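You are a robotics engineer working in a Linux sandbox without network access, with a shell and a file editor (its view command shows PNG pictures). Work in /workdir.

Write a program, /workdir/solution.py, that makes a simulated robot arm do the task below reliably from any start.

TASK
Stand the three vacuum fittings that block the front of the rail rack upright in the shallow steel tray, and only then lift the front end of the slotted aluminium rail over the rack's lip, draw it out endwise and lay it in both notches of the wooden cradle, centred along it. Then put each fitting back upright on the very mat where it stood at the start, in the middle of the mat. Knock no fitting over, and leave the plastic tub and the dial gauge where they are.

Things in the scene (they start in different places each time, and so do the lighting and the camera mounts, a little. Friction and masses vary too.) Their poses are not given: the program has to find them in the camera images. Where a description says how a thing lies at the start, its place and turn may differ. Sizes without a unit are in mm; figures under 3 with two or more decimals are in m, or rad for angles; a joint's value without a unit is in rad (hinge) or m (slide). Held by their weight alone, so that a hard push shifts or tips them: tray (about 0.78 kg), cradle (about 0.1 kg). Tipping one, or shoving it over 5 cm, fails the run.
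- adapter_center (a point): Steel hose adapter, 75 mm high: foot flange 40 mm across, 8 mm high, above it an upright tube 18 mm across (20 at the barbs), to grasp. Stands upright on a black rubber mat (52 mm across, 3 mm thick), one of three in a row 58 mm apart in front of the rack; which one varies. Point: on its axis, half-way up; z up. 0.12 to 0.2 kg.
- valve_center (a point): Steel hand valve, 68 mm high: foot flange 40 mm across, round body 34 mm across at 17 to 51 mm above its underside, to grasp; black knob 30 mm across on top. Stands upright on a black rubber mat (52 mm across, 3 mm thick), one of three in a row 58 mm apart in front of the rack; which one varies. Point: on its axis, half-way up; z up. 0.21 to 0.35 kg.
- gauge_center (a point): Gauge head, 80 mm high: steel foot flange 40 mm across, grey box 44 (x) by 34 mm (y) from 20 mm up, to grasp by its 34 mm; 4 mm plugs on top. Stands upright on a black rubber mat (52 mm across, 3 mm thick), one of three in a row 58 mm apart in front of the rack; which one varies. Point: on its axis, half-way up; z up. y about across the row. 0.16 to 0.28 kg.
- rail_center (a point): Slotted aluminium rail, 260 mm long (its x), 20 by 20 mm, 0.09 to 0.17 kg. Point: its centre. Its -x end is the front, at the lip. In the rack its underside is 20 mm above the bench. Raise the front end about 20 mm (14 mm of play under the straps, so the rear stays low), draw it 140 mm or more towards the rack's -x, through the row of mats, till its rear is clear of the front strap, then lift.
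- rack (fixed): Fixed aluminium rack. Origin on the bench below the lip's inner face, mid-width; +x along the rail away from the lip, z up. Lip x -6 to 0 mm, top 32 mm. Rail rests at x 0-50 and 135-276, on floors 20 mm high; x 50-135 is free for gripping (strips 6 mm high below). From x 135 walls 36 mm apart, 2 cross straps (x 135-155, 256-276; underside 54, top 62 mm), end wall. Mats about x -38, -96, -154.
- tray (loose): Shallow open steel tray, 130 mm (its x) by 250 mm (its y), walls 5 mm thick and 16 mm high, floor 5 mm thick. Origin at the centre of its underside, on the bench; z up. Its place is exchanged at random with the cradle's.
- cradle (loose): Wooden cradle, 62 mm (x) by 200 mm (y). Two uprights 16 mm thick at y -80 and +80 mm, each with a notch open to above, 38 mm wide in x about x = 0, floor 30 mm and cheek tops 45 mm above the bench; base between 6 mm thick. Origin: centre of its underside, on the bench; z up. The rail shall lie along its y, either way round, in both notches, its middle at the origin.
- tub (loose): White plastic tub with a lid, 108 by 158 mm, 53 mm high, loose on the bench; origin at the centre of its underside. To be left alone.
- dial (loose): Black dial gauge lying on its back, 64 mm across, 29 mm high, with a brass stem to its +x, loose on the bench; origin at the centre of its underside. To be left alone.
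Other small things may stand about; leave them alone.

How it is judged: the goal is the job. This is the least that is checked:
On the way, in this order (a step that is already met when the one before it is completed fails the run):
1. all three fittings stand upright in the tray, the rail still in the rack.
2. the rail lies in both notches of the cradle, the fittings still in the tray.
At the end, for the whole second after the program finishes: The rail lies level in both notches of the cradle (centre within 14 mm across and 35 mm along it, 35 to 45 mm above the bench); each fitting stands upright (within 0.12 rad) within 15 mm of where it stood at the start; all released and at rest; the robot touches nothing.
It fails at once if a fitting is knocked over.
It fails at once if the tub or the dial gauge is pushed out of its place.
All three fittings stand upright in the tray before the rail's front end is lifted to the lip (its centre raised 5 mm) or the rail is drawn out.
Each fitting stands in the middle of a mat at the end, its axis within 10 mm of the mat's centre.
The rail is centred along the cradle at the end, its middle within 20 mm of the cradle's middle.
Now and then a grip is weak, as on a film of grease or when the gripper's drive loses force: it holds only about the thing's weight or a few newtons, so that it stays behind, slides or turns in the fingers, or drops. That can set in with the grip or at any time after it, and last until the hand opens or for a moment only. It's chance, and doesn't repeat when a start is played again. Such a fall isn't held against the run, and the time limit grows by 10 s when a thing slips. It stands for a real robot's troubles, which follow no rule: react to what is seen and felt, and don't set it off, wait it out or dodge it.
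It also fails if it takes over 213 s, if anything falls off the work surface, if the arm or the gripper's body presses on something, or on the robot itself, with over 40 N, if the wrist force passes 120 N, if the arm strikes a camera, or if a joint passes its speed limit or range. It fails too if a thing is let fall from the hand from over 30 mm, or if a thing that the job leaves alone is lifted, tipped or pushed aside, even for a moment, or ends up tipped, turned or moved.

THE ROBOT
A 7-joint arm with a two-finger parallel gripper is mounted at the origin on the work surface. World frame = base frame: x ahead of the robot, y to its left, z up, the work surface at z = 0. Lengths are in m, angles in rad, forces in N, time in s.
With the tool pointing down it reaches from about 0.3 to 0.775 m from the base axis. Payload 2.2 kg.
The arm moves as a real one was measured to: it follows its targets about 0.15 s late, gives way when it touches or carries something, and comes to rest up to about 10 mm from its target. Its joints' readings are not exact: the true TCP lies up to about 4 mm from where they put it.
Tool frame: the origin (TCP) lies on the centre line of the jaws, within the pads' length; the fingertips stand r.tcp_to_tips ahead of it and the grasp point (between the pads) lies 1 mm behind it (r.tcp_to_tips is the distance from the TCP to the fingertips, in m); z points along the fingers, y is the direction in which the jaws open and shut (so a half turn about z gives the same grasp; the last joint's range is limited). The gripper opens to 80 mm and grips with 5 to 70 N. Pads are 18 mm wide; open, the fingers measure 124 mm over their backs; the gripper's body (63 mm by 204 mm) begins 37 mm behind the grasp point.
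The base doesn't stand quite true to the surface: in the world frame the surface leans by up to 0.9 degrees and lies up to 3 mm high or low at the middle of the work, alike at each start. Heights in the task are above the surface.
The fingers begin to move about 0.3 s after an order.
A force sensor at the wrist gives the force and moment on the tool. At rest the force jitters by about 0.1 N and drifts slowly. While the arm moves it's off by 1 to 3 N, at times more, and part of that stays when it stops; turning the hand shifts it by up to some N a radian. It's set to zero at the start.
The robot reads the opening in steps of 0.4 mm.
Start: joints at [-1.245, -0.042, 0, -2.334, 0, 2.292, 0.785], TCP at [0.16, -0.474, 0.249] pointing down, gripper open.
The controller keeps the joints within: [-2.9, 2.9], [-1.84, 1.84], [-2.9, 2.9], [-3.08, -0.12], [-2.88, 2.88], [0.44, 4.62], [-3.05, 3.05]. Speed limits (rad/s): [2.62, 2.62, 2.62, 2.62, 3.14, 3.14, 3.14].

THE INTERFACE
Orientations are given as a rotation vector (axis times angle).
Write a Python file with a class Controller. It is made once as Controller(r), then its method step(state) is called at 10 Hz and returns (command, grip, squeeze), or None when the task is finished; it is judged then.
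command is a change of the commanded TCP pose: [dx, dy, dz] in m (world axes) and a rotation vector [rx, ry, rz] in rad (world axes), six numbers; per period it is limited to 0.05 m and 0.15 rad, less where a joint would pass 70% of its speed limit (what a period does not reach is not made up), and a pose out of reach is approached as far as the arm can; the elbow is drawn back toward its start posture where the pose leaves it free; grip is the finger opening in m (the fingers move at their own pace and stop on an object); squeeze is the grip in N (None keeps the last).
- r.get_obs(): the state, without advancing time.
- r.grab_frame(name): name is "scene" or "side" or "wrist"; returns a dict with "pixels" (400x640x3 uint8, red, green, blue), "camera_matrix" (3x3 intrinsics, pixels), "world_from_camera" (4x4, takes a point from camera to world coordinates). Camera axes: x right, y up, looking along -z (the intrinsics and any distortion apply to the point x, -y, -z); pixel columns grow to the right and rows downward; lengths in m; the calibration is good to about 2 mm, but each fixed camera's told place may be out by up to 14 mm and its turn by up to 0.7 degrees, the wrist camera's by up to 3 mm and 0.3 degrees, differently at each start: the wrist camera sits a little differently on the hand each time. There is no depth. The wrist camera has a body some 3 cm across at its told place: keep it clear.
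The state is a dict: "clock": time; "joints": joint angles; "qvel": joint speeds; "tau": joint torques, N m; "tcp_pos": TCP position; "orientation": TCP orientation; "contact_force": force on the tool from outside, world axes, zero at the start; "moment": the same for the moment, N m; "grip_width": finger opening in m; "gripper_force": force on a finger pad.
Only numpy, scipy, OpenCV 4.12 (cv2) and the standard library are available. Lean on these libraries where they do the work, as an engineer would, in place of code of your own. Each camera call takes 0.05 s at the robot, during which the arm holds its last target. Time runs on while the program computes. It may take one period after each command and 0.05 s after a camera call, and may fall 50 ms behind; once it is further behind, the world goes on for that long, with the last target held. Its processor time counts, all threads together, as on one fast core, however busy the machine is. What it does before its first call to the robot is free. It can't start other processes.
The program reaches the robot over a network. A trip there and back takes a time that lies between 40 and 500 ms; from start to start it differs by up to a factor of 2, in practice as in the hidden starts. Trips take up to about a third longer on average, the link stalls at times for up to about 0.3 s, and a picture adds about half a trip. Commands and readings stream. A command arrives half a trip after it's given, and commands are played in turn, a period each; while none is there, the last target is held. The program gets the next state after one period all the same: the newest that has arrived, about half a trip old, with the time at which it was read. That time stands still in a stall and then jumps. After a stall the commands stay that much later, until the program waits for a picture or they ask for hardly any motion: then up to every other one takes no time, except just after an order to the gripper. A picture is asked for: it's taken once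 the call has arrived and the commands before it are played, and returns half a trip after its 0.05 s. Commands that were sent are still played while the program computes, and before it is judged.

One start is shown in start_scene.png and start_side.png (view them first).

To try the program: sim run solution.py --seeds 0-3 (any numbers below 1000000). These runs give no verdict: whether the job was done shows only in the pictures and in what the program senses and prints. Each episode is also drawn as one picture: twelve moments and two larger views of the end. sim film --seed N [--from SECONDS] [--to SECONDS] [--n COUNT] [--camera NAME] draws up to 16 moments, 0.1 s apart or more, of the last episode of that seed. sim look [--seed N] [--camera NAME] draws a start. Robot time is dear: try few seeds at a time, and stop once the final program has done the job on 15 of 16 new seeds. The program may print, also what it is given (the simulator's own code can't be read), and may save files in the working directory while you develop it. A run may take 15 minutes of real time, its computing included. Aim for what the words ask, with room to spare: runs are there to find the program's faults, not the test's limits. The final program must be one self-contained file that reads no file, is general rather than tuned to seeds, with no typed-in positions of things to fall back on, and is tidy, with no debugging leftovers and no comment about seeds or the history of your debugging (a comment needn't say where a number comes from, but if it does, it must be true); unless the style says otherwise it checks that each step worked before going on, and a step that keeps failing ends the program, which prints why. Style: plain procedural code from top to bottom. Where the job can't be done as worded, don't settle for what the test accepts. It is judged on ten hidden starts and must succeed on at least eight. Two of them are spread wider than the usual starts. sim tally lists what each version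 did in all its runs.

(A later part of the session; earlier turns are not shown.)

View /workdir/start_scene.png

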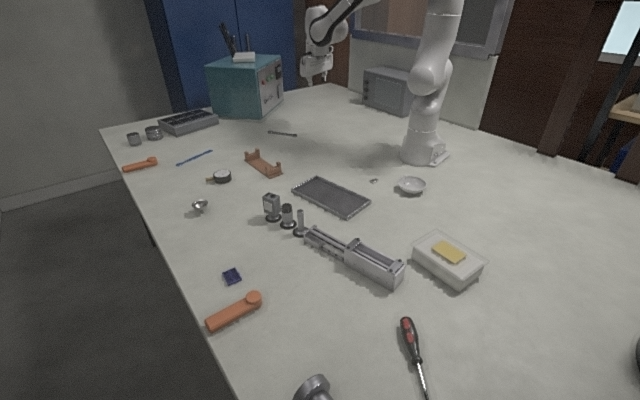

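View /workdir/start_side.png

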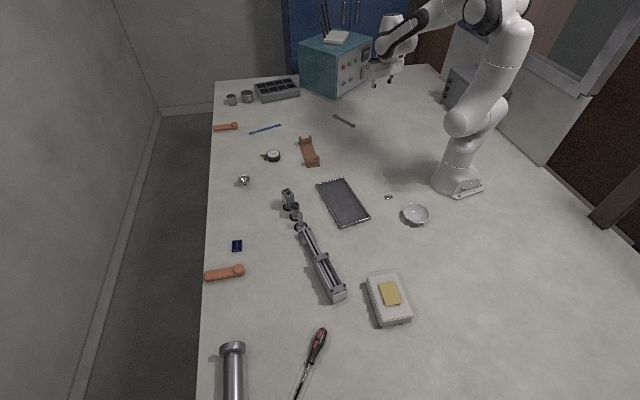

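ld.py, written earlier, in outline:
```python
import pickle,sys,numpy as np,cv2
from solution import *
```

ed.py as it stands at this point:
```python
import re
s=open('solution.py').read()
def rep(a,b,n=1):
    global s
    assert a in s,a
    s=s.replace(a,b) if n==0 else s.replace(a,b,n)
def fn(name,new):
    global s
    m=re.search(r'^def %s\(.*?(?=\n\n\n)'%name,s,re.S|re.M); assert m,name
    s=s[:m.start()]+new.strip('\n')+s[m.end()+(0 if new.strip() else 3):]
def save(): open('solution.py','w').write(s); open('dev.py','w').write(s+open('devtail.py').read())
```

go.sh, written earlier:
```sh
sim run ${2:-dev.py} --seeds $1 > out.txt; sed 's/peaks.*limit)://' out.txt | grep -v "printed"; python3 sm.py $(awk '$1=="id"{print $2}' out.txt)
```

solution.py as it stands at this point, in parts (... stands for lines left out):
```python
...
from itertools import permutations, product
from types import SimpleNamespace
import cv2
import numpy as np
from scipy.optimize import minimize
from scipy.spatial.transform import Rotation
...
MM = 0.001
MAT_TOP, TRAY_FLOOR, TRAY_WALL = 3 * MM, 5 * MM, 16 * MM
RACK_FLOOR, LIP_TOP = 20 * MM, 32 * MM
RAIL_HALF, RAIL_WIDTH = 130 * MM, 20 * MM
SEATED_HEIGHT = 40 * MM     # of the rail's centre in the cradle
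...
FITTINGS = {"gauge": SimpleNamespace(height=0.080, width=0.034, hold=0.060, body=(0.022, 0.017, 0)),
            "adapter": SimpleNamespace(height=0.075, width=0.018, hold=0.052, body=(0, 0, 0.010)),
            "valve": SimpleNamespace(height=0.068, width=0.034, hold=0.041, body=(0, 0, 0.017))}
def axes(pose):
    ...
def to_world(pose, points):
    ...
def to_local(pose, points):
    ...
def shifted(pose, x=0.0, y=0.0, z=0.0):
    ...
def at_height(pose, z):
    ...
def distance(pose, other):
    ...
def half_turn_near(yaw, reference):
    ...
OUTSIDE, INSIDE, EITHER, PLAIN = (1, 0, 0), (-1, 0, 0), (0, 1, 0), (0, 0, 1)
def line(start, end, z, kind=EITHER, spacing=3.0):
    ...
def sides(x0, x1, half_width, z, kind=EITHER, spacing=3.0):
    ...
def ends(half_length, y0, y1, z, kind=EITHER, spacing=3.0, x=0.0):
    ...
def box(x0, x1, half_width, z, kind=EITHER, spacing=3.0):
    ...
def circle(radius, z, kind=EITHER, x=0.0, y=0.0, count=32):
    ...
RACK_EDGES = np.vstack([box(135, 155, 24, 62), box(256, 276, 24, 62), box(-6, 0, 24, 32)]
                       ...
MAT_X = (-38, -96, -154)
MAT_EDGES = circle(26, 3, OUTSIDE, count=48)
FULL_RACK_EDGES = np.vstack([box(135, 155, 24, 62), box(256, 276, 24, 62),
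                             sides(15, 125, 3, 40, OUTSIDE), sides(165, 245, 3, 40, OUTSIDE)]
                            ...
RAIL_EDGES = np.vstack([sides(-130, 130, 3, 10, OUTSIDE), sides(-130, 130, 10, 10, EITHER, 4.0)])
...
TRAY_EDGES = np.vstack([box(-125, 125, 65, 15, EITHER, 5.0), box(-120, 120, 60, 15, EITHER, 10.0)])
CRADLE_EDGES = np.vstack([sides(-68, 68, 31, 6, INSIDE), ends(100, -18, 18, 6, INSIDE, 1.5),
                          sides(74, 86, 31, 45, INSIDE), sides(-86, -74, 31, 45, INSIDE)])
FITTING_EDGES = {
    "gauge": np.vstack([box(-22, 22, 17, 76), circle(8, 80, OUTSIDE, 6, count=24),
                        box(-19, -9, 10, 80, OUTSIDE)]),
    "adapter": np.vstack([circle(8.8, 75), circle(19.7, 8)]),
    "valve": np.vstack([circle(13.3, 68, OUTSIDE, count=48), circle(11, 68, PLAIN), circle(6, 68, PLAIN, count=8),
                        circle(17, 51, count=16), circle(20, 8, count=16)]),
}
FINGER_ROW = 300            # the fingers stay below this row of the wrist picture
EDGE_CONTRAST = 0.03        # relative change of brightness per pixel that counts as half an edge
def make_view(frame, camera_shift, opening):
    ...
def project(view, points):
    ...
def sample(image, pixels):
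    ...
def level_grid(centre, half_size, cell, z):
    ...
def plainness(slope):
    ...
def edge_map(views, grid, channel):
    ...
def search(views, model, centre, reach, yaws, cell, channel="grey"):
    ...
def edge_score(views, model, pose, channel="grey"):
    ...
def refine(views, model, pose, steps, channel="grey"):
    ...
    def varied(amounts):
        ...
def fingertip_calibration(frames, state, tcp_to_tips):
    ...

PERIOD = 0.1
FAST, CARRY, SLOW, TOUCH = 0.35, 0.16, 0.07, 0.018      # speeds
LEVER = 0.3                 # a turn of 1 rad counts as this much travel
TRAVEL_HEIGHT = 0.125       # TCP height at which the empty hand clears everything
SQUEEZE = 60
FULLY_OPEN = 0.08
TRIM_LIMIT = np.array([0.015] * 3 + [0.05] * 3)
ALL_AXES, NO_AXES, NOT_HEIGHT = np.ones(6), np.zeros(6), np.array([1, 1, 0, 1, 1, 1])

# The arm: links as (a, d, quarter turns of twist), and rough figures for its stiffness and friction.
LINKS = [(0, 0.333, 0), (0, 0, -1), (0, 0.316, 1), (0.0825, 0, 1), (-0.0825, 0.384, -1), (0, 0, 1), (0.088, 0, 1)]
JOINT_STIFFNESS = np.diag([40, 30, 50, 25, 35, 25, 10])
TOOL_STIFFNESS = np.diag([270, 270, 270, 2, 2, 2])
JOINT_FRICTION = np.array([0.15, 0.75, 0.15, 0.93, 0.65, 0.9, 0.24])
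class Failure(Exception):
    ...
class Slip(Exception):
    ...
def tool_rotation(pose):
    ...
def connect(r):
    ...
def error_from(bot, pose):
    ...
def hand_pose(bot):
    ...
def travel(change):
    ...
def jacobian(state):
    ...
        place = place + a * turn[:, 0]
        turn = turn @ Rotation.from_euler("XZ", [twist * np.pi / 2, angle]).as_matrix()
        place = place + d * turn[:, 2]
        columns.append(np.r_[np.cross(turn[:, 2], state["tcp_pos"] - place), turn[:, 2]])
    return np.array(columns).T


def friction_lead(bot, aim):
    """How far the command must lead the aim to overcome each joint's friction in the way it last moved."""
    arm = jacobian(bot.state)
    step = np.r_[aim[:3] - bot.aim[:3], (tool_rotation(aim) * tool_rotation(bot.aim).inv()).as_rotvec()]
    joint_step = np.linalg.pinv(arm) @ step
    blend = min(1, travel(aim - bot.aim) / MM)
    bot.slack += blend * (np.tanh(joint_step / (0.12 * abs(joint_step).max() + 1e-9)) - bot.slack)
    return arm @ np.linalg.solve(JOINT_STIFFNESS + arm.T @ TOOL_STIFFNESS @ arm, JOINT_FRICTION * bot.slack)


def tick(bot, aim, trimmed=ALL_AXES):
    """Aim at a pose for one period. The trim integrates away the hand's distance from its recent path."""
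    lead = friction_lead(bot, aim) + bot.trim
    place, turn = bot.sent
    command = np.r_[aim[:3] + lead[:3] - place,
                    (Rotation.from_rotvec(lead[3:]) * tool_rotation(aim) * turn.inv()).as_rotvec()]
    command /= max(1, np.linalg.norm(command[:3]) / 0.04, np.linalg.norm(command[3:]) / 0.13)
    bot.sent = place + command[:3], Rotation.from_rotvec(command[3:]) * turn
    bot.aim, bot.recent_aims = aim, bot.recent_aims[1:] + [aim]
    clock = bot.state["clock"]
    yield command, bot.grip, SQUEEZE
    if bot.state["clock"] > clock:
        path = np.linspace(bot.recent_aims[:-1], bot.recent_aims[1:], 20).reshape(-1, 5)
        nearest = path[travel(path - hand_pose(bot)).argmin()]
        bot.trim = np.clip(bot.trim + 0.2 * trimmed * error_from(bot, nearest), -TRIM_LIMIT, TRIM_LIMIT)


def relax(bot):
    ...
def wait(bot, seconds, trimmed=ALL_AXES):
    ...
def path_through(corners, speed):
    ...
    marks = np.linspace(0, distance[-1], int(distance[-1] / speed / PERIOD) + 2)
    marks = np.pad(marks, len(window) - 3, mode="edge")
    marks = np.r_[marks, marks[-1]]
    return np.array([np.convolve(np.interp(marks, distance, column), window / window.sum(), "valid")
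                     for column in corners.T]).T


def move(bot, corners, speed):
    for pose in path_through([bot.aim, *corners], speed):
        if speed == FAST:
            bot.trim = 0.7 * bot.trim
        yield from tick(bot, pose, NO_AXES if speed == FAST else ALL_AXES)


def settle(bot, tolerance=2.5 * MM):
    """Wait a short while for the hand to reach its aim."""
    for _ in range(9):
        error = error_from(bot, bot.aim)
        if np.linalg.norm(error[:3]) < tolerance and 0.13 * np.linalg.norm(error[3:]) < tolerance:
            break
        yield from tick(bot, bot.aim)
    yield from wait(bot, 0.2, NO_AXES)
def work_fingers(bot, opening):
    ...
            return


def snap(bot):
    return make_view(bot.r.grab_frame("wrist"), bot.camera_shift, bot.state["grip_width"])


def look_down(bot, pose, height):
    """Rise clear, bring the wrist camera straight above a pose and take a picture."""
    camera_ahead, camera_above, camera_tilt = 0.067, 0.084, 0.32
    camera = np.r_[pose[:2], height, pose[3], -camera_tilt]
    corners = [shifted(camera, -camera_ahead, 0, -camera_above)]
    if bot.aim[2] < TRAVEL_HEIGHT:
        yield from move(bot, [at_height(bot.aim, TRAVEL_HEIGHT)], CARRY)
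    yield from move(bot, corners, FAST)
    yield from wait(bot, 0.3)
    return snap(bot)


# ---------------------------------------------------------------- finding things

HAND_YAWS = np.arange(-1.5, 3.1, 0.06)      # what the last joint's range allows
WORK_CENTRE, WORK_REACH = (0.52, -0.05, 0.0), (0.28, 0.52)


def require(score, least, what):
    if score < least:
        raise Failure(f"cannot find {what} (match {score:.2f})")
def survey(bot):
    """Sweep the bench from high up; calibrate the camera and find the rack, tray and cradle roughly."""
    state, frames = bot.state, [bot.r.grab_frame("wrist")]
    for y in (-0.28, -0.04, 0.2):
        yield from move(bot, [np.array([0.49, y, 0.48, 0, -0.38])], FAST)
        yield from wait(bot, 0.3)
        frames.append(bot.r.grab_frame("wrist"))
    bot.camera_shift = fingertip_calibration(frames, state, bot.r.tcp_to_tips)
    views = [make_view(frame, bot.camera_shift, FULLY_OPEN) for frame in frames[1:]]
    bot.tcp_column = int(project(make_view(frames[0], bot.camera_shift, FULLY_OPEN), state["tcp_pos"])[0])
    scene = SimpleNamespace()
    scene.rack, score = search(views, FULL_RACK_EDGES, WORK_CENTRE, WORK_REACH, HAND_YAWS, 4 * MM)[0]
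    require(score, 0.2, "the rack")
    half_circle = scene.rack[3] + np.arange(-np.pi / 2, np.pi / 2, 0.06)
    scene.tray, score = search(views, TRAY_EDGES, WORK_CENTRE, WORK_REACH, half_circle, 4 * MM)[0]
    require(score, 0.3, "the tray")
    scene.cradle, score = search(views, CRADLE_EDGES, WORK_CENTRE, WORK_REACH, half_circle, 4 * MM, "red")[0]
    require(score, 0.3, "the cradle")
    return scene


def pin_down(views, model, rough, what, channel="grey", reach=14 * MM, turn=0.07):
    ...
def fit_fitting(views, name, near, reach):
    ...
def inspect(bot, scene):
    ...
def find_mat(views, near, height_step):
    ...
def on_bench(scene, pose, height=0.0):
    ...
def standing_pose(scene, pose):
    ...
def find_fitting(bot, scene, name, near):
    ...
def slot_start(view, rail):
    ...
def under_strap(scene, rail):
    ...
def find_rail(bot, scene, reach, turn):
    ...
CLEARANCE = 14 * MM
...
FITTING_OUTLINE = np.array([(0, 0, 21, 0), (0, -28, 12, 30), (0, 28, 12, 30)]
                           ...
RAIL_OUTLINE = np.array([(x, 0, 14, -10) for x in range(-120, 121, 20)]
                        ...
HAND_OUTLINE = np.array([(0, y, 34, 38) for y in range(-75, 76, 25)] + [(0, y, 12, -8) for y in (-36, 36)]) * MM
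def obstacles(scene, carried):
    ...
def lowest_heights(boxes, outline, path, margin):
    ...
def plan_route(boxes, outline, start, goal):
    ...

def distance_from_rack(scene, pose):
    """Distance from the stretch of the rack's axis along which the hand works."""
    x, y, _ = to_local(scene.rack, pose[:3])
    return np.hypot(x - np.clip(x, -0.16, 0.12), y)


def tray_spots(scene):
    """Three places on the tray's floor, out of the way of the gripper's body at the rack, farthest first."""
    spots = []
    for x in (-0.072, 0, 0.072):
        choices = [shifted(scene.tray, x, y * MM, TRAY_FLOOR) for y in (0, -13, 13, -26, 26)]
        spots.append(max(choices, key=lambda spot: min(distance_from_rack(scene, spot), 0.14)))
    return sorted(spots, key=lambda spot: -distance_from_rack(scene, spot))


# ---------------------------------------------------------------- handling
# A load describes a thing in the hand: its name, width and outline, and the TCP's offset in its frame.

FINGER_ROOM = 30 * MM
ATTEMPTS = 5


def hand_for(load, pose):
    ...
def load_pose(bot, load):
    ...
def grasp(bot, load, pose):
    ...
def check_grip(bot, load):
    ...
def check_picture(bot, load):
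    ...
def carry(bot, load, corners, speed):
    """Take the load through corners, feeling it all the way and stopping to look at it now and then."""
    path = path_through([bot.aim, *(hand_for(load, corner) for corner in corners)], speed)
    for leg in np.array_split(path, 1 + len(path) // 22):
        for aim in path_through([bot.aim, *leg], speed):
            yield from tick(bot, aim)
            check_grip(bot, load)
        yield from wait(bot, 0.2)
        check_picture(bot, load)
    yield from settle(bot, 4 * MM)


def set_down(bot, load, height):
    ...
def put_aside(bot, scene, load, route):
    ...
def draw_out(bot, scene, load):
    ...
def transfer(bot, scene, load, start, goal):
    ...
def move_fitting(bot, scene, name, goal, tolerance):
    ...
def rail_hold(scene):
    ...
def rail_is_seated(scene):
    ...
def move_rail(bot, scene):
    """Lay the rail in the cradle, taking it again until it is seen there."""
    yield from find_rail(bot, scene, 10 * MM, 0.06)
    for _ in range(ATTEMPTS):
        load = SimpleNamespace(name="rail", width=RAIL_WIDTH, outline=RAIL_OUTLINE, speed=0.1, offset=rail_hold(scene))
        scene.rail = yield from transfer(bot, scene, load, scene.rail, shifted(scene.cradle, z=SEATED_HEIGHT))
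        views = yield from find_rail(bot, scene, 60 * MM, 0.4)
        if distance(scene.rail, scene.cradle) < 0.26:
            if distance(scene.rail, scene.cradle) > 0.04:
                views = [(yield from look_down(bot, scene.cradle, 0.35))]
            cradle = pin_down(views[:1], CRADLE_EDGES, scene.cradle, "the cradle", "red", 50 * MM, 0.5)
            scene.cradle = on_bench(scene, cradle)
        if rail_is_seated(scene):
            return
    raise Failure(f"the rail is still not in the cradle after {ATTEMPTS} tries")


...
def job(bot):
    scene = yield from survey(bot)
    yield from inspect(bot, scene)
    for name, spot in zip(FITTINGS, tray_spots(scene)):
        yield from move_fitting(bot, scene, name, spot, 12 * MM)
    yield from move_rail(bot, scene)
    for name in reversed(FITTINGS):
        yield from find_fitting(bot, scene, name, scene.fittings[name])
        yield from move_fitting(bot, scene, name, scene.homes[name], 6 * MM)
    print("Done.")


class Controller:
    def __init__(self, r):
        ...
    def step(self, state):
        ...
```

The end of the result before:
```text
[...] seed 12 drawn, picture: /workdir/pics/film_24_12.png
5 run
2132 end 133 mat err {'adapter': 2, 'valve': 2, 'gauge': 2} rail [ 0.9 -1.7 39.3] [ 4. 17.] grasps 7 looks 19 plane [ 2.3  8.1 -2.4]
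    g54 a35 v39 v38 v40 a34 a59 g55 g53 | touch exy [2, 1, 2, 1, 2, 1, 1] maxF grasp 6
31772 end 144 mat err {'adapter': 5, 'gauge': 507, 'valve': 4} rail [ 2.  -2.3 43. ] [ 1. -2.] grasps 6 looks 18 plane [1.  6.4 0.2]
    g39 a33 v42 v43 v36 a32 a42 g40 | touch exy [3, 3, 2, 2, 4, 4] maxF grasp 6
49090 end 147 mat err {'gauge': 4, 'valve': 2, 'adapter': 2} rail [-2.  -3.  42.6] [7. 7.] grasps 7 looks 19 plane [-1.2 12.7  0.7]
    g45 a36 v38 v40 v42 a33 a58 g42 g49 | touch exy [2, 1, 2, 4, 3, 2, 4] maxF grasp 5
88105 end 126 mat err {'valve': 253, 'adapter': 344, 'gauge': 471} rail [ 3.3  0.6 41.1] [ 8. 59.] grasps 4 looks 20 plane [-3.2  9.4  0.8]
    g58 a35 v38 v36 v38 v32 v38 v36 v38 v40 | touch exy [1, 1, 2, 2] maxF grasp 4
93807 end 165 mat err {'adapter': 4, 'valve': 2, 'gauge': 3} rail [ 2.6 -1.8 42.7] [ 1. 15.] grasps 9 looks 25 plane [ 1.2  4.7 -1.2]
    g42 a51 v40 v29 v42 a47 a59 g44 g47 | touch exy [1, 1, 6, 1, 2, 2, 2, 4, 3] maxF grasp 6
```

```bash
cd /workdir; python3 ld.py 31772 log 141 145; python3 ld.py 31772 fits | tail -4;  python3 ld.py 88105 log 95.5 97.2; python3 ld.py 88105 fits | tail -8;python3 ld.py 88105 ph 118 130; python3 ld.py 88105 pics 104 130; cp m.png m2.png; python3 ld.py 93807 pics 66 118;  sim film --seed 9 --from 140 --to 144 --n 6 --camera side
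```

View /workdir/m2.png

```text
141.1 fitting/transfer/grasp/wait [ 553.7 -543.4  122.2] e [ -26.7   23.4    2.8 -132.3  -34.2  -33.5] F [-1.6  1.1 -0.8] M [-252.  -60.  -52.] w63.9 g0.0
141.2 fitting/transfer/grasp/wait [ 558.2 -544.9  119.5] e [-31.3  24.9   5.5 -94.5 -41.5 -24.4] F [-1.7  0.3  0.1] M [-177.  -77.  -44.] w63.9 g0.0
141.3 fitting/transfer/grasp [ 559.4 -546.3  119.3] e [-32.5  26.3   4.  -76.2 -45.8 -19.6] F [-2.3  1.5 -0.6] M [-139.  -62.  -45.] w63.9 g0.0
141.4 fitting/transfer/grasp [ 559.  -547.9  120.6] e [-32.   27.9  -2.5 -67.7 -47.1 -16.6] F [-1.5  0.6  0. ] M [-136.  -10.  -45.] w63.9 g0.0
141.5 fitting/transfer/grasp [ 559.  -549.   122.9] e [-32.1  29.  -11.8 -61.9 -45.8 -15.4] F [-2.5  0.4 -1.2] M [-124.  -37.  -37.] w63.9 g0.0
141.6 fitting/transfer/grasp [ 559.7 -551.1  125.7] e [-32.7  31.1 -21.6 -53.8 -39.3 -14.4] F [-3.   1.   0.2] M [-56.  36. -36.] w63.9 g0.0
141.7 fitting/transfer/grasp [ 561.7 -554.3  126.4] e [-34.8  34.3 -29.2 -41.6 -27.4 -13.3] F [-2.9  0.5  0.7] M [-142.  -11.  -44.] w63.9 g0.0
141.8 fitting/transfer/grasp [ 564.6 -557.6  122.4] e [-37.6  37.6 -32.2 -27.2 -13.5 -12.9] F [-2.   1.6  0.7] M [-87.  36. -31.] w63.9 g0.0
141.9 fitting/transfer/grasp [ 566.2 -559.3  116. ] e [-39.3  39.3 -32.7 -19.   -5.8 -12.8] F [-2.1  0.3  0.1] M [-70.  35. -41.] w63.9 g0.0
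142.0 fitting/transfer/grasp [ 567.8 -561.1  106.9] e [-40.9  41.1 -30.5 -10.3   2.2 -12.6] F [-2.2  0.5 -0.5] M [-44.  32. -43.] w63.9 g0.0
142.1 fitting/transfer/grasp [ 568.5 -561.9   99.2] e [-41.6  41.9 -29.9  -5.9   6.2 -12.4] F [-2.2  1.3  0.5] M [-46.  31. -30.] w63.9 g0.0
142.2 fitting/transfer/grasp [ 568.5 -562.    91. ] e [-41.6  42.  -26.8  -4.4   7.3 -11.2] F [-2.5  1.7 -0.3] M [-56.  62. -37.] w63.9 g0.0
142.3 fitting/transfer/grasp [ 568.2 -561.7   84.8] e [-41.3  41.7 -22.4  -4.6   6.9  -9.7] F [-2.7  0.7  0.4] M [-44.  55. -33.] w63.9 g0.0
142.4 fitting/transfer/grasp/settle [ 567.9 -561.7   76.6] e [-40.9  41.7 -14.2  -4.6   6.5  -7.8] F [-2.  -0.4 -0.7] M [-42.  57. -36.] w63.9 g0.0
142.5 fitting/transfer/grasp/settle [ 567.8 -561.6   69.6] e [-40.8  41.6  -7.2  -4.4   6.3  -6.1] F [-1.6  0.4 -0.8] M [-53.  56. -38.] w63.9 g0.0
142.6 fitting/transfer/grasp/settle [ 567.9 -561.5   65. ] e [-41.   41.5  -2.6  -4.1   6.4  -4.9] F [-1.9  0.3 -0.4] M [-39.  55. -43.] w63.9 g0.0
142.7 fitting/transfer/grasp/settle [ 568.3 -561.4   62.2] e [-41.3  41.4   0.2  -3.5   6.8  -3.2] F [-2.   0.9 -0.6] M [-43.  47. -41.] w63.9 g0.0
142.8 fitting/transfer/grasp/settle [ 568.6 -561.5   62.2] e [-41.6  41.5   0.2  -2.6   7.6  -1.7] F [-2.1  0.8  0.3] M [-51.  42. -37.] w63.9 g0.0
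142.9 fitting/transfer/grasp/settle [ 568.7 -561.5   62.2] e [-41.7  41.5   0.2  -2.3   7.7  -0.4] F [-2.2  0.4  0.1] M [-41.  51. -35.] w63.9 g0.0
143.0 fitting/transfer/grasp/settle [ 568.7 -561.5   62.3] e [-41.7  41.5   0.1  -1.9   7.3   0.8] F [-1.9  0.6 -0.5] M [-38.  60. -34.] w63.9 g0.0
143.1 fitting/transfer/grasp/settle [ 568.7 -561.5   62.3] e [-41.8  41.5   0.1  -1.5   7.    1.5] F [-2.3  0.4 -0.3] M [-44.  56. -31.] w63.9 g0.0
143.2 fitting/transfer/grasp/settle [ 568.8 -561.4   62.2] e [-41.9  41.4   0.2  -1.    6.7   1.9] F [-2.1  0.8  0. ] M [-37.  56. -41.] w63.9 g0.0
143.3 fitting/transfer/grasp/settle/wait [ 568.9 -561.3   62.1] e [-42.   41.3   0.3  -0.4   6.3   2.1] F [-1.9  0.6 -0. ] M [-36.  51. -42.] w63.9 g0.0
143.4 fitting/transfer/grasp/settle/wait [ 569.  -561.3   61.7] e [-42.1  41.3   0.7   0.2   5.9   2. ] F [-2.3  0.5 -0.3] M [-27.  50. -33.] w63.9 g0.0
143.4 fitting/transfer/grasp/work_fingers [ 569.1 -561.3   61.5] e [ 0.   0.   0.  -0.2  5.6 -0. ] F [-2.2  0.5 -0.2] M [-28.  46. -31.] w63.9 g0.0
143.6 fitting/transfer/grasp/work_fingers [ 569.2 -561.3   61.2] e [-0.1 -0.   0.3  0.6  5.3 -0.3] F [-2.1  0.4 -0.5] M [-30.  51. -31.] w63.9 g0.0
143.7 fitting/transfer/grasp/work_fingers [ 569.3 -561.3   61. ] e [-0.2 -0.   0.5  1.1  5.1 -0.5] F [-2.1  0.7 -0.4] M [-30.  55. -38.] w63.9 g0.0
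143.8 fitting/transfer/grasp/work_fingers [ 569.3 -561.3   60.9] e [-0.2 -0.   0.6  1.8  4.1 -1.1] F [-2.4 -0.3 -0.2] M [-106.   13.  -52.] w63.9 g0.0
137.1 fit_fitting ['adapter'] None [ 663.1   14.4    4.  1628.5    0. ] 0.42
139.6 fit_fitting ['gauge'] None [ 527.1 -521.2    2.4 1612.1    0. ] 0.4
139.6 fit_fitting ['gauge'] None [ 526.9 -520.     2.4 1612.3    0. ] 0.4
{'rack': array([ 674.3,   53.7,    1.2, 1627.9,   -6.3]), 'tray': array([ 518.8, -453.3,   -2.2, 1693.1,   -6.2]), 'cradle': array([ 485.6,  198.7,    2. , 1760.9,   -6.1]), 'plane': array([1. , 6.4, 0.2]), 'rail': array([ 487.6,  200.8,   45. , 1762.3,   -8.1]), 'fittings': {'adapter': array([ 663.1,   14.4,    4. , 1628.5,    0. ]), 'gauge': array([ 526.9, -520. ,    2.4, 1612.3,    0. ]), 'valve': array([ 687.3,  -99.1,    3.3, 1629.1,    0. ])}, 'homes': {'adapter': array([ 667.5,   16.2,    4. , 1627.9,    0. ]), 'gauge': array([ 689.2,  -39.6,    3.6, 1787.2,    0. ]), 'valve': array([ 691.2, -100.1,    3.3, 1627.9,    0. ])}} [-1.6  0.1 -0.8]
95.5 fitting/transfer/grasp/work_fingers [434.8  93.   45.2] e [ 0.  0.  0. -0.  0. -0.] F [0.2 1.1 0.6] M [-19.  56.  -7.] w63.9 g0.0
95.6 fitting/transfer/grasp/work_fingers [434.4  92.8  45. ] e [ 0.5  0.1  0.2  0.3 -0.3 -0.1] F [-0.4  1.2  0.7] M [-15.  61.  -6.] w63.9 g0.0
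95.7 fitting/transfer/grasp/work_fingers [434.   92.9  44.8] e [ 0.8  0.   0.4  0.4 -0.4 -0.3] F [-0.1  0.2  0.2] M [-130.   37.  -18.] w63.9 g0.0
95.8 fitting/transfer/grasp/work_fingers [432.6  97.7  44.6] e [ 2.3 -4.7  0.6  0.3 -1.1 -7.1] F [ 0.5 -0.8 -0.8] M [-123.   30.   -9.] w63.9 g0.0
95.9 fitting/transfer/grasp/work_fingers [429.8 107.2  44.4] e [  5.1 -14.3   0.9  -0.7  -2.4 -15.4] F [-0.7  2.1  0.1] M [74. 93. -5.] w63.9 g0.0
96.0 fitting/transfer/grasp/work_fingers [428.4 112.   44.3] e [  6.4 -19.1   0.9  -2.2  -3.  -18. ] F [-0.4  1.9  0.3] M [50. 78.  9.] w57.8 g0.0
96.1 fitting/transfer/grasp/work_fingers [428.6 111.3  44.3] e [  6.2 -18.4   0.9  -2.3  -3.1 -14.6] F [-0.1  1.  -0.2] M [-22.  62.  -6.] w48.4 g0.0
96.2 fitting/transfer/grasp/work_fingers [428.9 110.1  44.2] e [  5.9 -17.2   1.   -1.8  -3.1 -11.1] F [-0.4  0.9  0.1] M [-48.  48.  -0.] w38.2 g0.0
96.3 fitting/transfer/grasp/work_fingers [429.  109.8  44.2] e [  5.9 -16.8   1.   -2.   -3.2  -9.1] F [-0.7  1.   1.2] M [-47. 256. -19.] w28.4 g0.7
96.4 fitting/transfer/grasp/work_fingers [429.  109.6  44.2] e [  5.9 -16.7   1.   -2.3  -3.4  -7.5] F [-0.1  1.2  0.8] M [-31.  52.  -3.] w25.3 g48.9
96.5 fitting/transfer/grasp/work_fingers [429.  109.6  44.2] e [  5.9 -16.7   1.   -2.7  -3.5  -6.1] F [0.4 1.1 0.7] M [-34.   9.   6.] w25.3 g48.9
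96.6 fitting/transfer/put_aside/wait [429.  109.7  44.2] e [  5.9 -16.7   1.   -2.8  -3.6  -4.8] F [0.4 1.  1.1] M [-52.  -2.   0.] w25.3 g48.9
96.7 fitting/transfer/put_aside/wait [429.  109.7  44.2] e [  5.9 -16.7   1.   -2.8  -3.7  -3.5] F [0.4 1.  2. ] M [-57. -14.   6.] w25.3 g48.9
96.8 fitting/transfer/put_aside/wait [429.  109.7  44.2] e [  5.9 -16.7   1.   -2.6  -3.7  -2.3] F [0.2 0.9 2.3] M [-66. -25.  13.] w25.3 g48.9
96.9 fitting/transfer/work_fingers [429.  109.7  44.2] e [ 0.   0.   0.   0.5 -3.1  0. ] F [0.5 1.  2.4] M [-67. -21.   7.] w25.3 g48.9
97.0 fitting/transfer/work_fingers [429.  109.7  44.2] e [-0.  -0.  -0.   0.7 -3.1  1.1] F [0.4 0.7 2.4] M [-74. -25.   5.] w25.3 g48.9
97.1 fitting/transfer/work_fingers [428.9 109.8  44.2] e [ 0.  -0.1  0.   0.8 -3.1  2. ] F [ 0.7 -0.1  2.7] M [-296.  -46.   -5.] w25.3 g48.7
115.5 fit_fitting ['valve'] None [ 424.9  119.1    5.5 1786.2    0. ] 0.38
123.3 fit_fitting ['valve'] None [ 419.9  135.4    5.7 1801.6    0. ] 0.36
123.3 fit_fitting ['valve'] None [ 419.9  135.4    5.7 1801.6    0. ] 0.36
124.5 fit_fitting ['valve'] None [ 419.6  135.     5.7 1801.6    0. ] 0.38
124.5 fit_fitting ['valve'] None [ 419.6  135.1    5.7 1801.6    0. ] 0.38
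125.6 fit_fitting ['valve'] None [ 420.6  135.7    5.7 1801.6    0. ] 0.4
125.6 fit_fitting ['valve'] None [ 420.6  135.7    5.7 1801.6    0. ] 0.4
{'rack': array([ 544. ,  -76.5,   -1.7, 1371.7,   -8.6]), 'tray': array([ 418. ,  160.9,    0.9, 1731.7,   -9.8]), 'cradle': array([ 556.5, -402.7,   -4.8, 1452.2,   -9. ]), 'plane': array([-3.2,  9.4,  0.8]), 'rail': array([ 556.2, -399.6,   36.3, 1460.6,   50.3]), 'fittings': {'valve': array([ 424.9,  119.1,    5.5, 1786.2,    0. ]), 'adapter': array([ 418.9,  159.9,    5.9, 1733.3,    0. ]), 'gauge': array([ 405.8,  230.7,    6.6, 1753.6,    0. ])}, 'homes': {'valve': array([ 527.1, -112.8,    1. , 1371.7,    0. ]), 'adapter': array([ 515.5, -170. ,    0.5, 1371.7,    0. ]), 'gauge': array([ 512.7, -228.5,   -0. , 1310. ,    0. ])}} [-1.1  1.7  1.7]
118.0 fitting/transfer/grasp [428.1 121.7  65.3] e [ -3.2  -2.6 -18.8   3.6  -3.8  -5.4] F [-0.5  1.3  1.5] M [-30.  52.  -6.] w63.9 g0.0
118.9 fitting/transfer/grasp/settle [428.5 121.7  46.6] e [-3.6 -2.6 -0.1  2.2  1.  -4.5] F [0.4 1.5 0.4] M [-28.  56. -11.] w63.9 g0.0
119.1 fitting/transfer/grasp/settle/wait [427.5 121.5  46.1] e [-2.7 -2.4  0.4  2.  -0.2 -2.7] F [0.1 1.4 0.5] M [-31.  62.  -6.] w63.9 g0.0
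120.2 fitting/transfer/grasp/work_fingers [420.2 139.3  45.2] e [  6.7 -17.8   0.6  -3.5  -2.2 -13.2] F [-0.3  0.8  0.5] M [-95.  80.  -3.] w23.1 g44.9
120.5 fitting/transfer/put_aside/wait [420.2 139.3  45.2] e [  6.7 -17.8   0.6  -3.5  -2.2 -13.2] F [-0.3  1.1  0.5] M [-98.  68.  -4.] w23.1 g44.9
121.5 fitting/transfer/work_fingers [414.4 156.1  45.5] e [  5.8 -16.9  -0.3  -3.   -2.  -12.5] F [0.  0.9 3.7] M [-33.  36. -10.] w62.0 g0.0
122.9 fitting/find_fitting/look_down/move [417.  144.3 134.3] e [  6.  -16.8  24.9 209.4  46.1  18.8] F [0.1 2.1 0.4] M [-148.   47.   -8.] w63.9 g0.0
123.2 fitting/find_fitting/look_down/wait [417.4 137.4 158.4] e [ 5.5 -9.9  0.8 33.3  3.  14.3] F [0.4 0.1 1.1] M [-476.  -39.   -3.] w63.9 g0.0
124.1 fitting/find_fitting/look_down/move [429.9 142.2 174.3] e [ 20.9 -23.6  24.9  -9.7   8.4  -2.5] F [ 0.2  0.2 -0.3] M [-483.  -21.    4.] w63.9 g0.0
124.4 fitting/find_fitting/look_down/wait [448.3 137.5 202. ] e [  2.5 -18.9  -2.8 -15.9   6.2   0.4] F [ 0.9 -0.1  1.5] M [-512.  -79.  -22.] w63.9 g0.0
125.2 fitting/find_fitting/look_down/move [429.8 127.7 207.2] e [-27.7 -20.5  31.9  -5.6 -17.6  -1.5] F [ 0.8  0.7 -1. ] M [-543. -135.  -17.] w63.9 g0.0
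125.5 fitting/find_fitting/look_down/wait [397.  125.3 241.7] e [  5.1 -18.1  -2.5 -13.1  -6.3  -2. ] F [-0.8  1.5  2.9] M [-483.   18.   22.] w63.9 g0.0
125.6  [390.9 123.9 244. ] e [ 11.2 -16.7  -4.8 -12.4  -2.1  -0.3] F [-0.4  0.3  0.7] M [-514.   -4.   13.] w63.9 g0.0
picture: /workdir/pics/part_0_9.png
```

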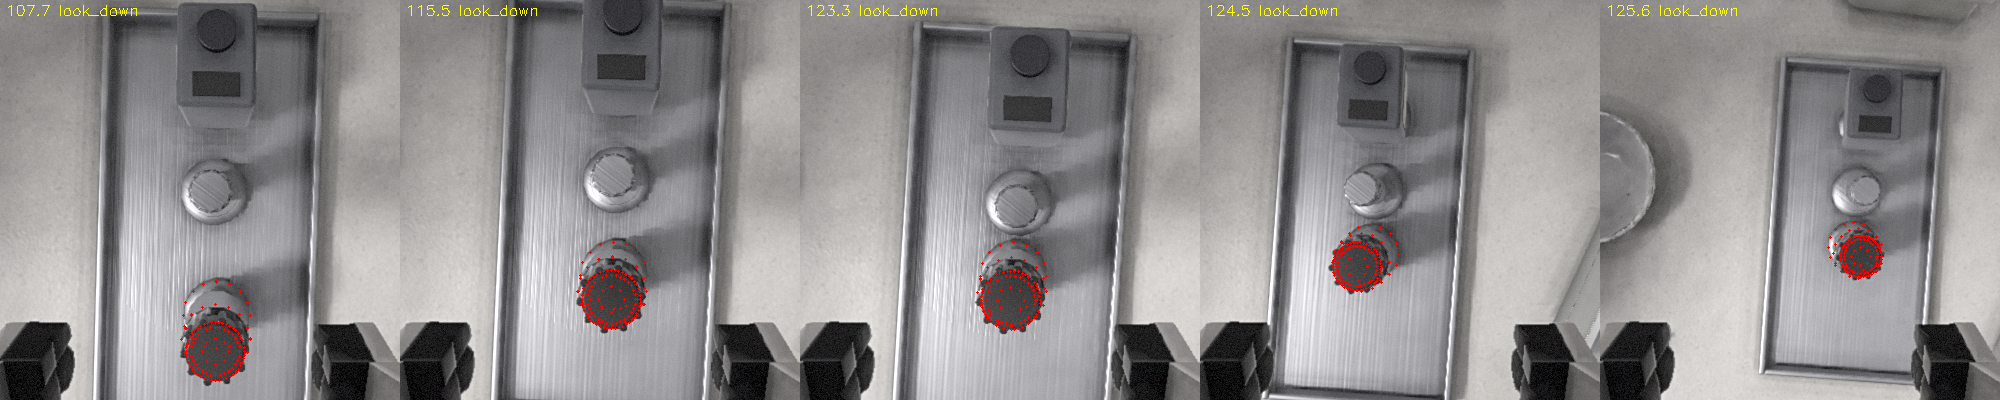

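```bash
cd /workdir; python3 - <<'E'
from ld import *
for i in(2132,49090,93807,88105,31772):
    L=load(i)[0];T=np.array([l[2][0] for l in L if l[0]['clock']<85])*1e3
    print(i,np.percentile(abs(T),90,axis=0),abs(T).max(0))
    k=max(L,key=lambda l:abs(l[0]['qvel']).max());print('  ',k[0]['clock'],k[3],k[0]['qvel'],k[0]['joints'],k[0]['tcp_pos']*1e3,max(l[0]['joints'][3] for l in L))
E
```

View /workdir/m.png

```text
2132 [ 2.4  2.3  3.9 10.8  7.9  8.5] [ 4.9  3.9  8.2 24.2 13.8 23.8]
   90.9917 move_fitting/transfer/grasp/move [ 0.4  0.3 -0.3  0.1 -1.9  0.   1.8] [ 0.   0.1  0.4 -2.6  0.3  2.7 -0.6] [417.  185.8 143.3] -1.307090901845933
49090 [ 2.4  2.7  4.6 15.3  8.6  8.4] [ 5.7  4.5 10.2 28.4 14.4 21.8]
   115.3917 move_fitting/transfer/grasp/move [ 0.4  0.2 -0.2  0.  -1.6  0.2  1.6] [ 0.   0.1  0.3 -2.5  0.3  2.6 -0.8] [436.9 164.9 147.5] -1.2481669160632198
93807 [ 3.3  2.2  3.5 18.5 10.   7.3] [ 8.5  6.   8.6 28.  26.9 17.5]
   9.9583 inspect/look_down/move [ 0.2  0.4 -0.3  0.   0.4  0.1 -1.5] [ 0.1 -0.2  0.1 -2.3  0.3  2.4  0.1] [522.8 142.2 336. ] -1.511097440604867
88105 [ 2.7  1.8  3.  10.9  8.1  9. ] [ 4.6  3.7  8.1 16.5 17.7 22.6]
   90.3083 find_fitting/look_down/move [ 0.2 -0.6  0.1 -1.8  0.2  0.6  0. ] [-0.8  0.4  0.2 -1.6  0.2  1.9 -1.5] [ 560.  -324.9  260.2] -0.7343057036194058
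31772 [ 4.3  5.2 10.1 31.5 14.6 15.5] [ 8.   8.  15.  36.2 33.8 24. ]
   39.1917 move_fitting/transfer/grasp/move [ 0.4 -0.2  0.  -1.7 -0.   0.7  0.5] [-0.7  0.7  0.1 -1.4  0.1  2.  -1.5] [ 614.  -357.1  160.5] -0.17249744457939267
```

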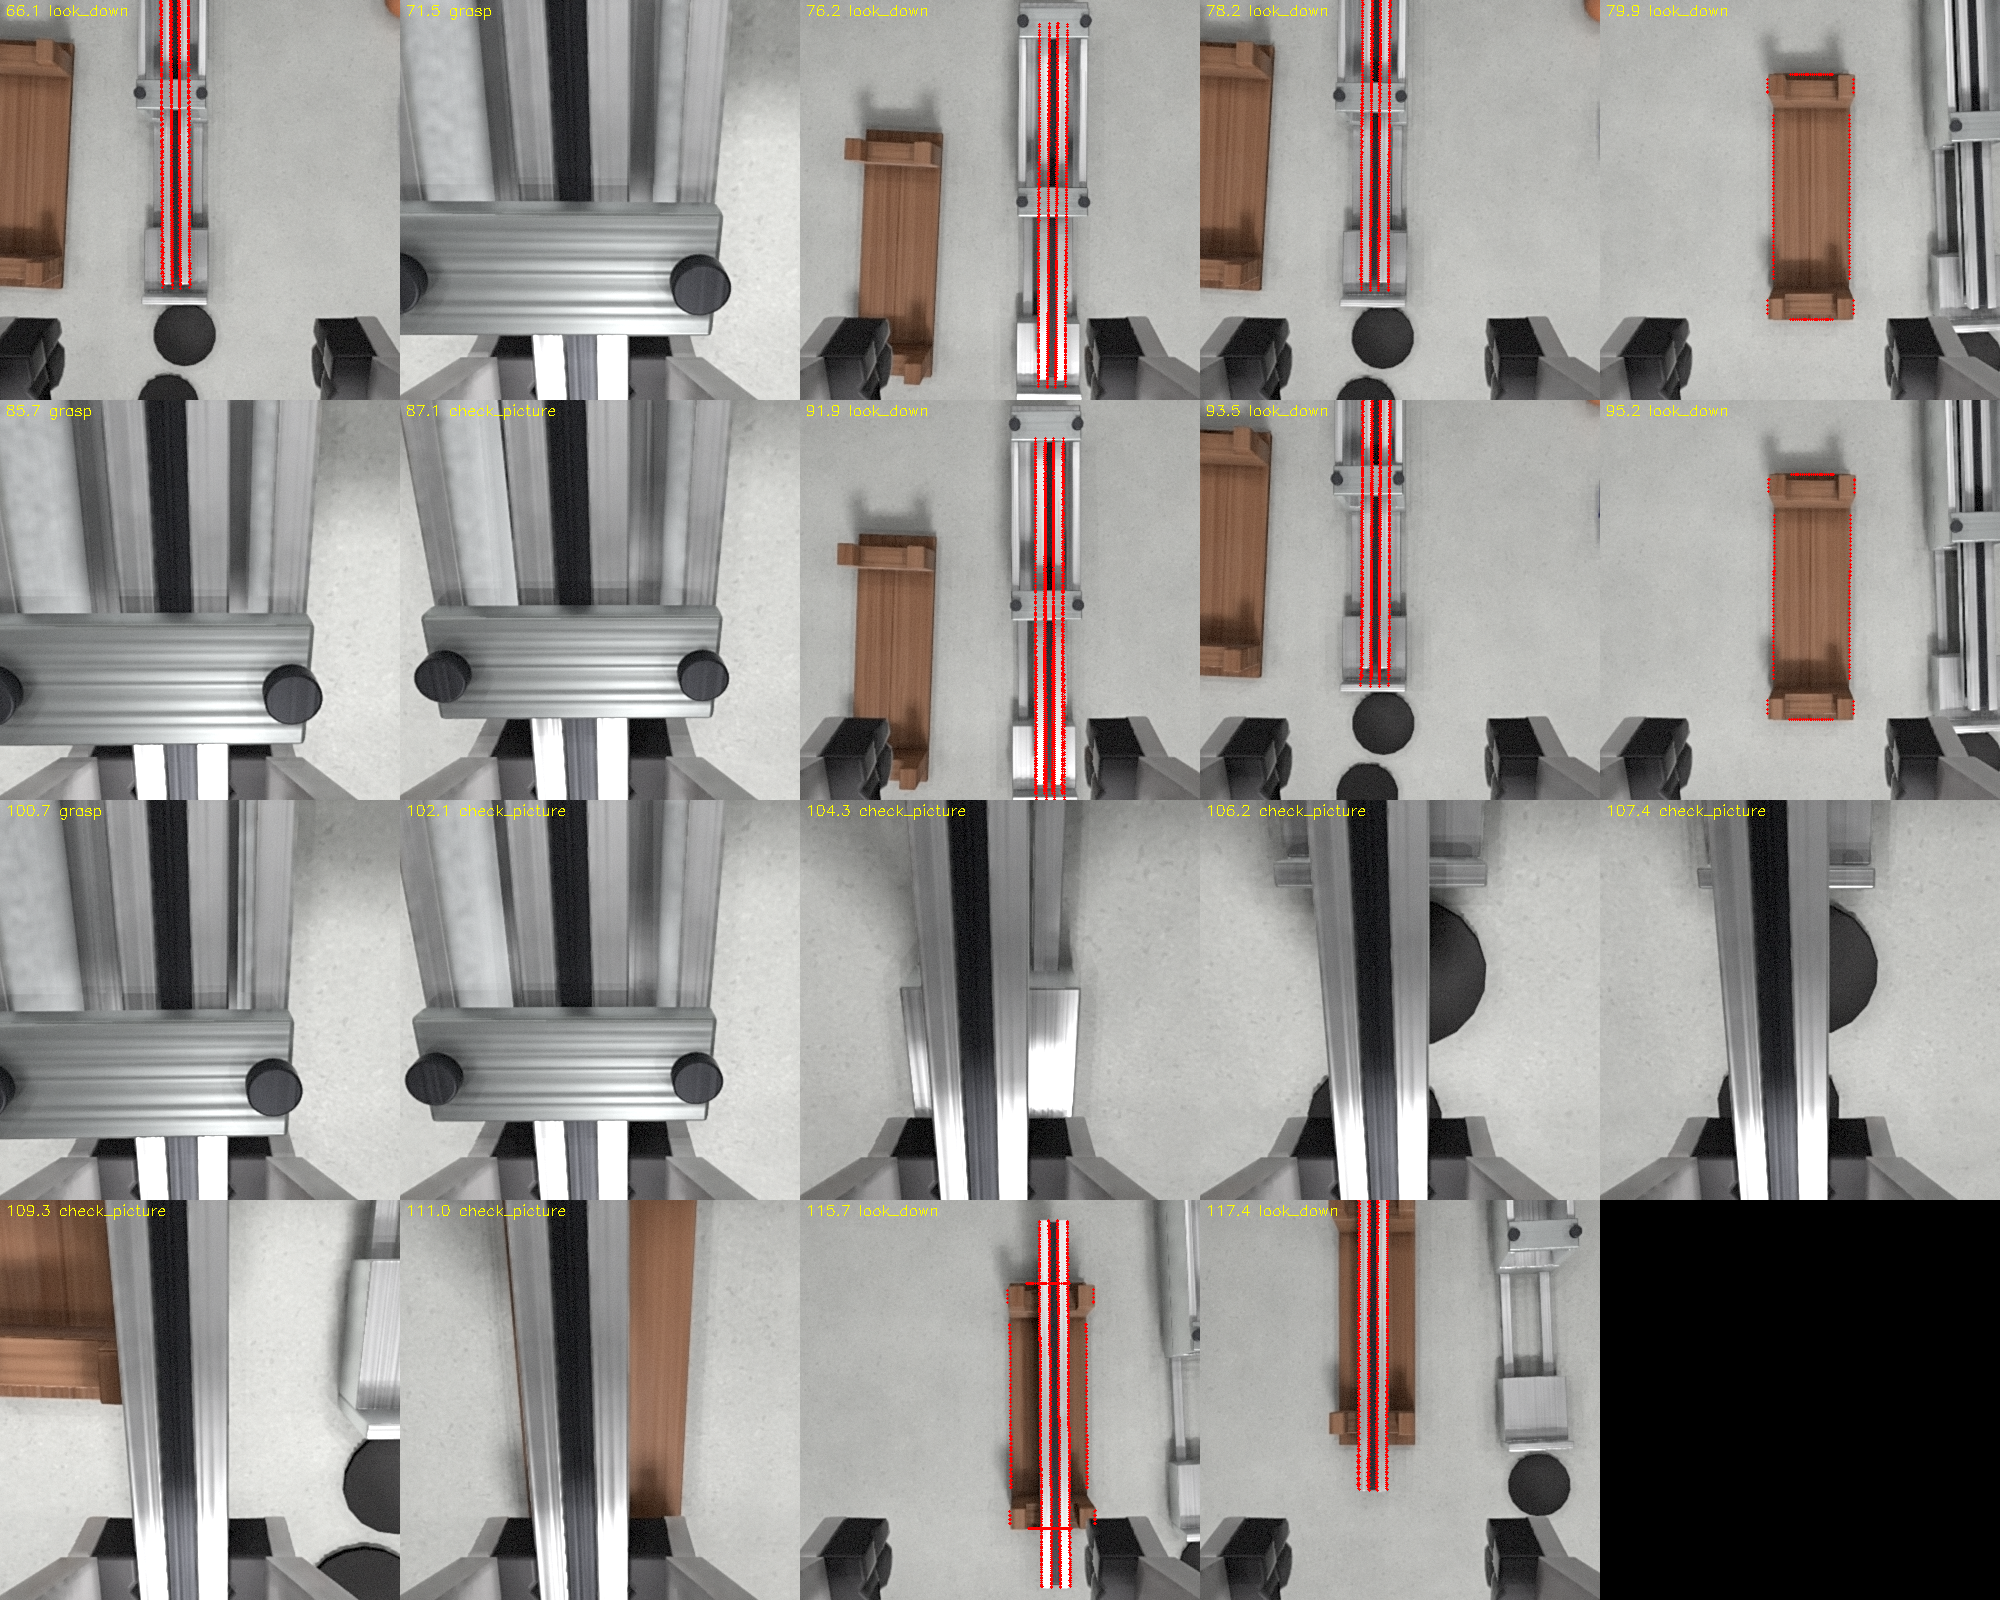

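```bash
cd /workdir; cat > e5.py <<'E'
from ed import *
rep("np.array([0.015] * 3 + [0.05] * 3)","np.array([0.005, 0.005, 0.007, 0.03, 0.03, 0.03])")
rep("TRIM_LIMIT =","JOINT_SPEED = 1.4           # rad/s, below what the controller cuts short\nEASY_REACH = 0.72\nTRIM_LIMIT =")
rep('''def friction_lead''','''def joint_steps(bot, aim):
    """Roughly how far each joint turns on the way to a new aim."""
    step = np.r_[aim[:3] - bot.aim[:3], (tool_rotation(aim) * tool_rotation(bot.aim).inv()).as_rotvec()]
    return np.linalg.pinv(jacobian(bot.state)) @ step


def friction_lead''')
rep('''    arm = jacobian(bot.state)
    step = np.r_[aim[:3] - bot.aim[:3], (tool_rotation(aim) * tool_rotation(bot.aim).inv()).as_rotvec()]
    joint_step = np.linalg.pinv(arm) @ step
''','''    arm, steps = jacobian(bot.state), joint_steps(bot, aim)
''')
rep("joint_step / (0.12 * abs(joint_step)","steps / (0.12 * abs(steps)")
rep('''        bot.trim = np.clip(bot.trim + 0.2 * trimmed * error_from(bot, nearest), -TRIM_LIMIT, TRIM_LIMIT)
''','''        needed = bot.trim + 0.2 * trimmed * error_from(bot, nearest)
        bot.trim = np.clip(needed, -TRIM_LIMIT, TRIM_LIMIT)
        # More than friction can explain means that the controller cut a command short.
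        lost = needed - bot.trim
        bot.sent = bot.sent[0] - lost[:3], Rotation.from_rotvec(-lost[3:]) * bot.sent[1]
''')
fn('move','''
def move(bot, corners, speed):
    """Move through corners, slowing down where a joint would turn too fast."""
    for pose in path_through([bot.aim, *corners], speed):
        parts = 1 + int(abs(joint_steps(bot, pose)).max() / (JOINT_SPEED * PERIOD))
        for aim in np.linspace(bot.aim, pose, min(parts, 4) + 1)[1:]:
            if speed == FAST:
                bot.trim = 0.7 * bot.trim
            yield from tick(bot, aim, NO_AXES if speed == FAST else ALL_AXES)
''')
fn('settle','''
def settle(bot, tolerance, seconds=0.9):
    """Wait a short while for the hand to reach its aim."""
    for _ in range(round(seconds / PERIOD)):
        error = error_from(bot, bot.aim)
        if max(np.linalg.norm(error[:3]), 0.13 * np.linalg.norm(error[3:])) < tolerance or is_pressing(bot):
            break
        yield from tick(bot, bot.aim)


def is_pressing(bot):
    return bot.state["contact_force"][2] > 12
''')
fn('look_down','''
def look_down(bot, pose, height):
    """Rise clear and take a picture of a pose from straight above, or aslant where that is out of reach."""
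    camera_ahead, camera_above, camera_tilt, wrist_above = 0.067, 0.084, 0.32, 0.21
    hands = []
    for slant in (0, 0.1, 0.2, 0.3, -0.1):
        camera = shifted(np.r_[pose[:2], 0, pose[3], slant], z=height) - [0, 0, 0, 0, camera_tilt]
        hands.append(shifted(camera, -camera_ahead, 0, -camera_above))
    stretch = np.array([np.hypot(*shifted(hand, z=wrist_above)[:2]) for hand in hands])
    hand = hands[np.argmax(stretch < max(EASY_REACH, stretch.min()) + 0.02)]
    if bot.aim[2] < TRAVEL_HEIGHT:
        yield from move(bot, [at_height(bot.aim, TRAVEL_HEIGHT)], CARRY)
    yield from move(bot, [hand], FAST)
    yield from wait(bot, 0.3)
    return snap(bot)
''')
rep('''    yield from wait(bot, 0.3)
    for aim in path_through([bot.aim, hand], SLOW):
        yield from tick(bot, aim)
        if bot.state["contact_force"][2] > 10:
            raise Slip("the hand came down on something")
    yield from settle(bot)
''','''    yield from settle(bot, 9 * MM, 3.0)
    for aim in path_through([bot.aim, hand], SLOW):
        yield from tick(bot, aim)
        if is_pressing(bot):
            raise Slip("the hand came down on something")
    yield from settle(bot, 2.5 * MM)
    yield from wait(bot, 0.2, NO_AXES)
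''')
rep("    yield from settle(bot, 4 * MM)\n","    yield from settle(bot, 4 * MM)\n    yield from wait(bot, 0.1, NO_AXES)\n")
fn('tray_spots','''
def tray_spots(scene):
    """Three places on the tray's floor, in reach and clear of the gripper's body at the rack, farthest first."""
    def drawback(spot):
        return 3 * max(0, 0.14 - distance_from_rack(scene, spot)) + max(0, np.hypot(*spot[:2]) - EASY_REACH)

    rows = [[min((shifted(scene.tray, x * MM, y * MM, TRAY_FLOOR) for y in (0, -13, 13, -26, 26)), key=drawback)
             for x in places] for places in ((-72, 0, 72), (-44, 20, 84), (-84, -20, 44))]
    spots = min(rows, key=lambda row: round(max(map(drawback, row)) / 0.02))
    return sorted(spots, key=lambda spot: -distance_from_rack(scene, spot))
''')
rep("if distance(scene.rail, scene.cradle) < 0.26:","if not under_strap(scene, scene.rail):")
save()
E
python3 e5.py; bash go.sh 9,11,13,14
```

```text
seed 9: ran (159.79 s, 5.03 s of it while the program computed)
   {'wrist_N': 7.55, 'joint_speed': 0.44}
    id 31772
    Done.
seed 11: ran (139.12 s, 5.06 s of it while the program computed)
   {'wrist_N': 7.95, 'joint_speed': 0.53}
    id 88105
    Done.
seed 13: ran (152.83 s, 5.08 s of it while the program computed)
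   {'wrist_N': 9.31, 'joint_speed': 0.47}
    id 18786
    Done.
seed 14: ran (146.01 s, 4.88 s of it while the program computed)
   {'wrist_N': 11.11, 'joint_speed': 0.48}
    id 65009
    Done.
seed 9 drawn, picture: /workdir/pics/film_28_9.png
seed 11 drawn, picture: /workdir/pics/film_28_11.png
seed 13 drawn, picture: /workdir/pics/film_28_13.png
seed 14 drawn, picture: /workdir/pics/film_28_14.png
4 run
31772 end 158 mat err {'adapter': 4, 'gauge': 6, 'valve': 2} rail [ 2.2 -3.2 42.7] [ 5. 18.] grasps 8 looks 20 plane [ 4.4 13.2 -3. ]
    g42 a36 v38 v39 v37 a39 a51 a44 g44 g54 | touch exy [2, 2, 1, 2, 2, 5, 1, 3] maxF grasp 3
88105 end 137 mat err {'valve': 4, 'adapter': 1, 'gauge': 2} rail [ 5.6 -1.8 43.1] [ 8. 16.] grasps 7 looks 19 plane [-3.  10.1  0.8]
    g56 a31 v37 v38 v36 a31 a58 g56 g53 | touch exy [1, 1, 1, 1, 2, 1, 1] maxF grasp 5
18786 end 151 mat err {'adapter': 2, 'valve': 2, 'gauge': 3} rail [ 3.7 -6.3 41.5] [  5. -23.] grasps 7 looks 19 plane [ 4.2  4.9 -2.9]
    g50 a38 v43 v43 v41 a35 a46 g50 g55 | touch exy [4, 1, 6, 5, 3, 3, 3] maxF grasp 5
65009 end 144 mat err {'adapter': 2, 'gauge': 1, 'valve': 4} rail [ 2.4 -1.9 43.4] [13. -2.] grasps 7 looks 21 plane [-4.5 13.1  1.8]
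    g48 a26 a30 v38 v37 v37 a27 a31 a52 g47 g44 | touch exy [2, 2, 7, 2, 5, 2, 1] maxF grasp 3
```

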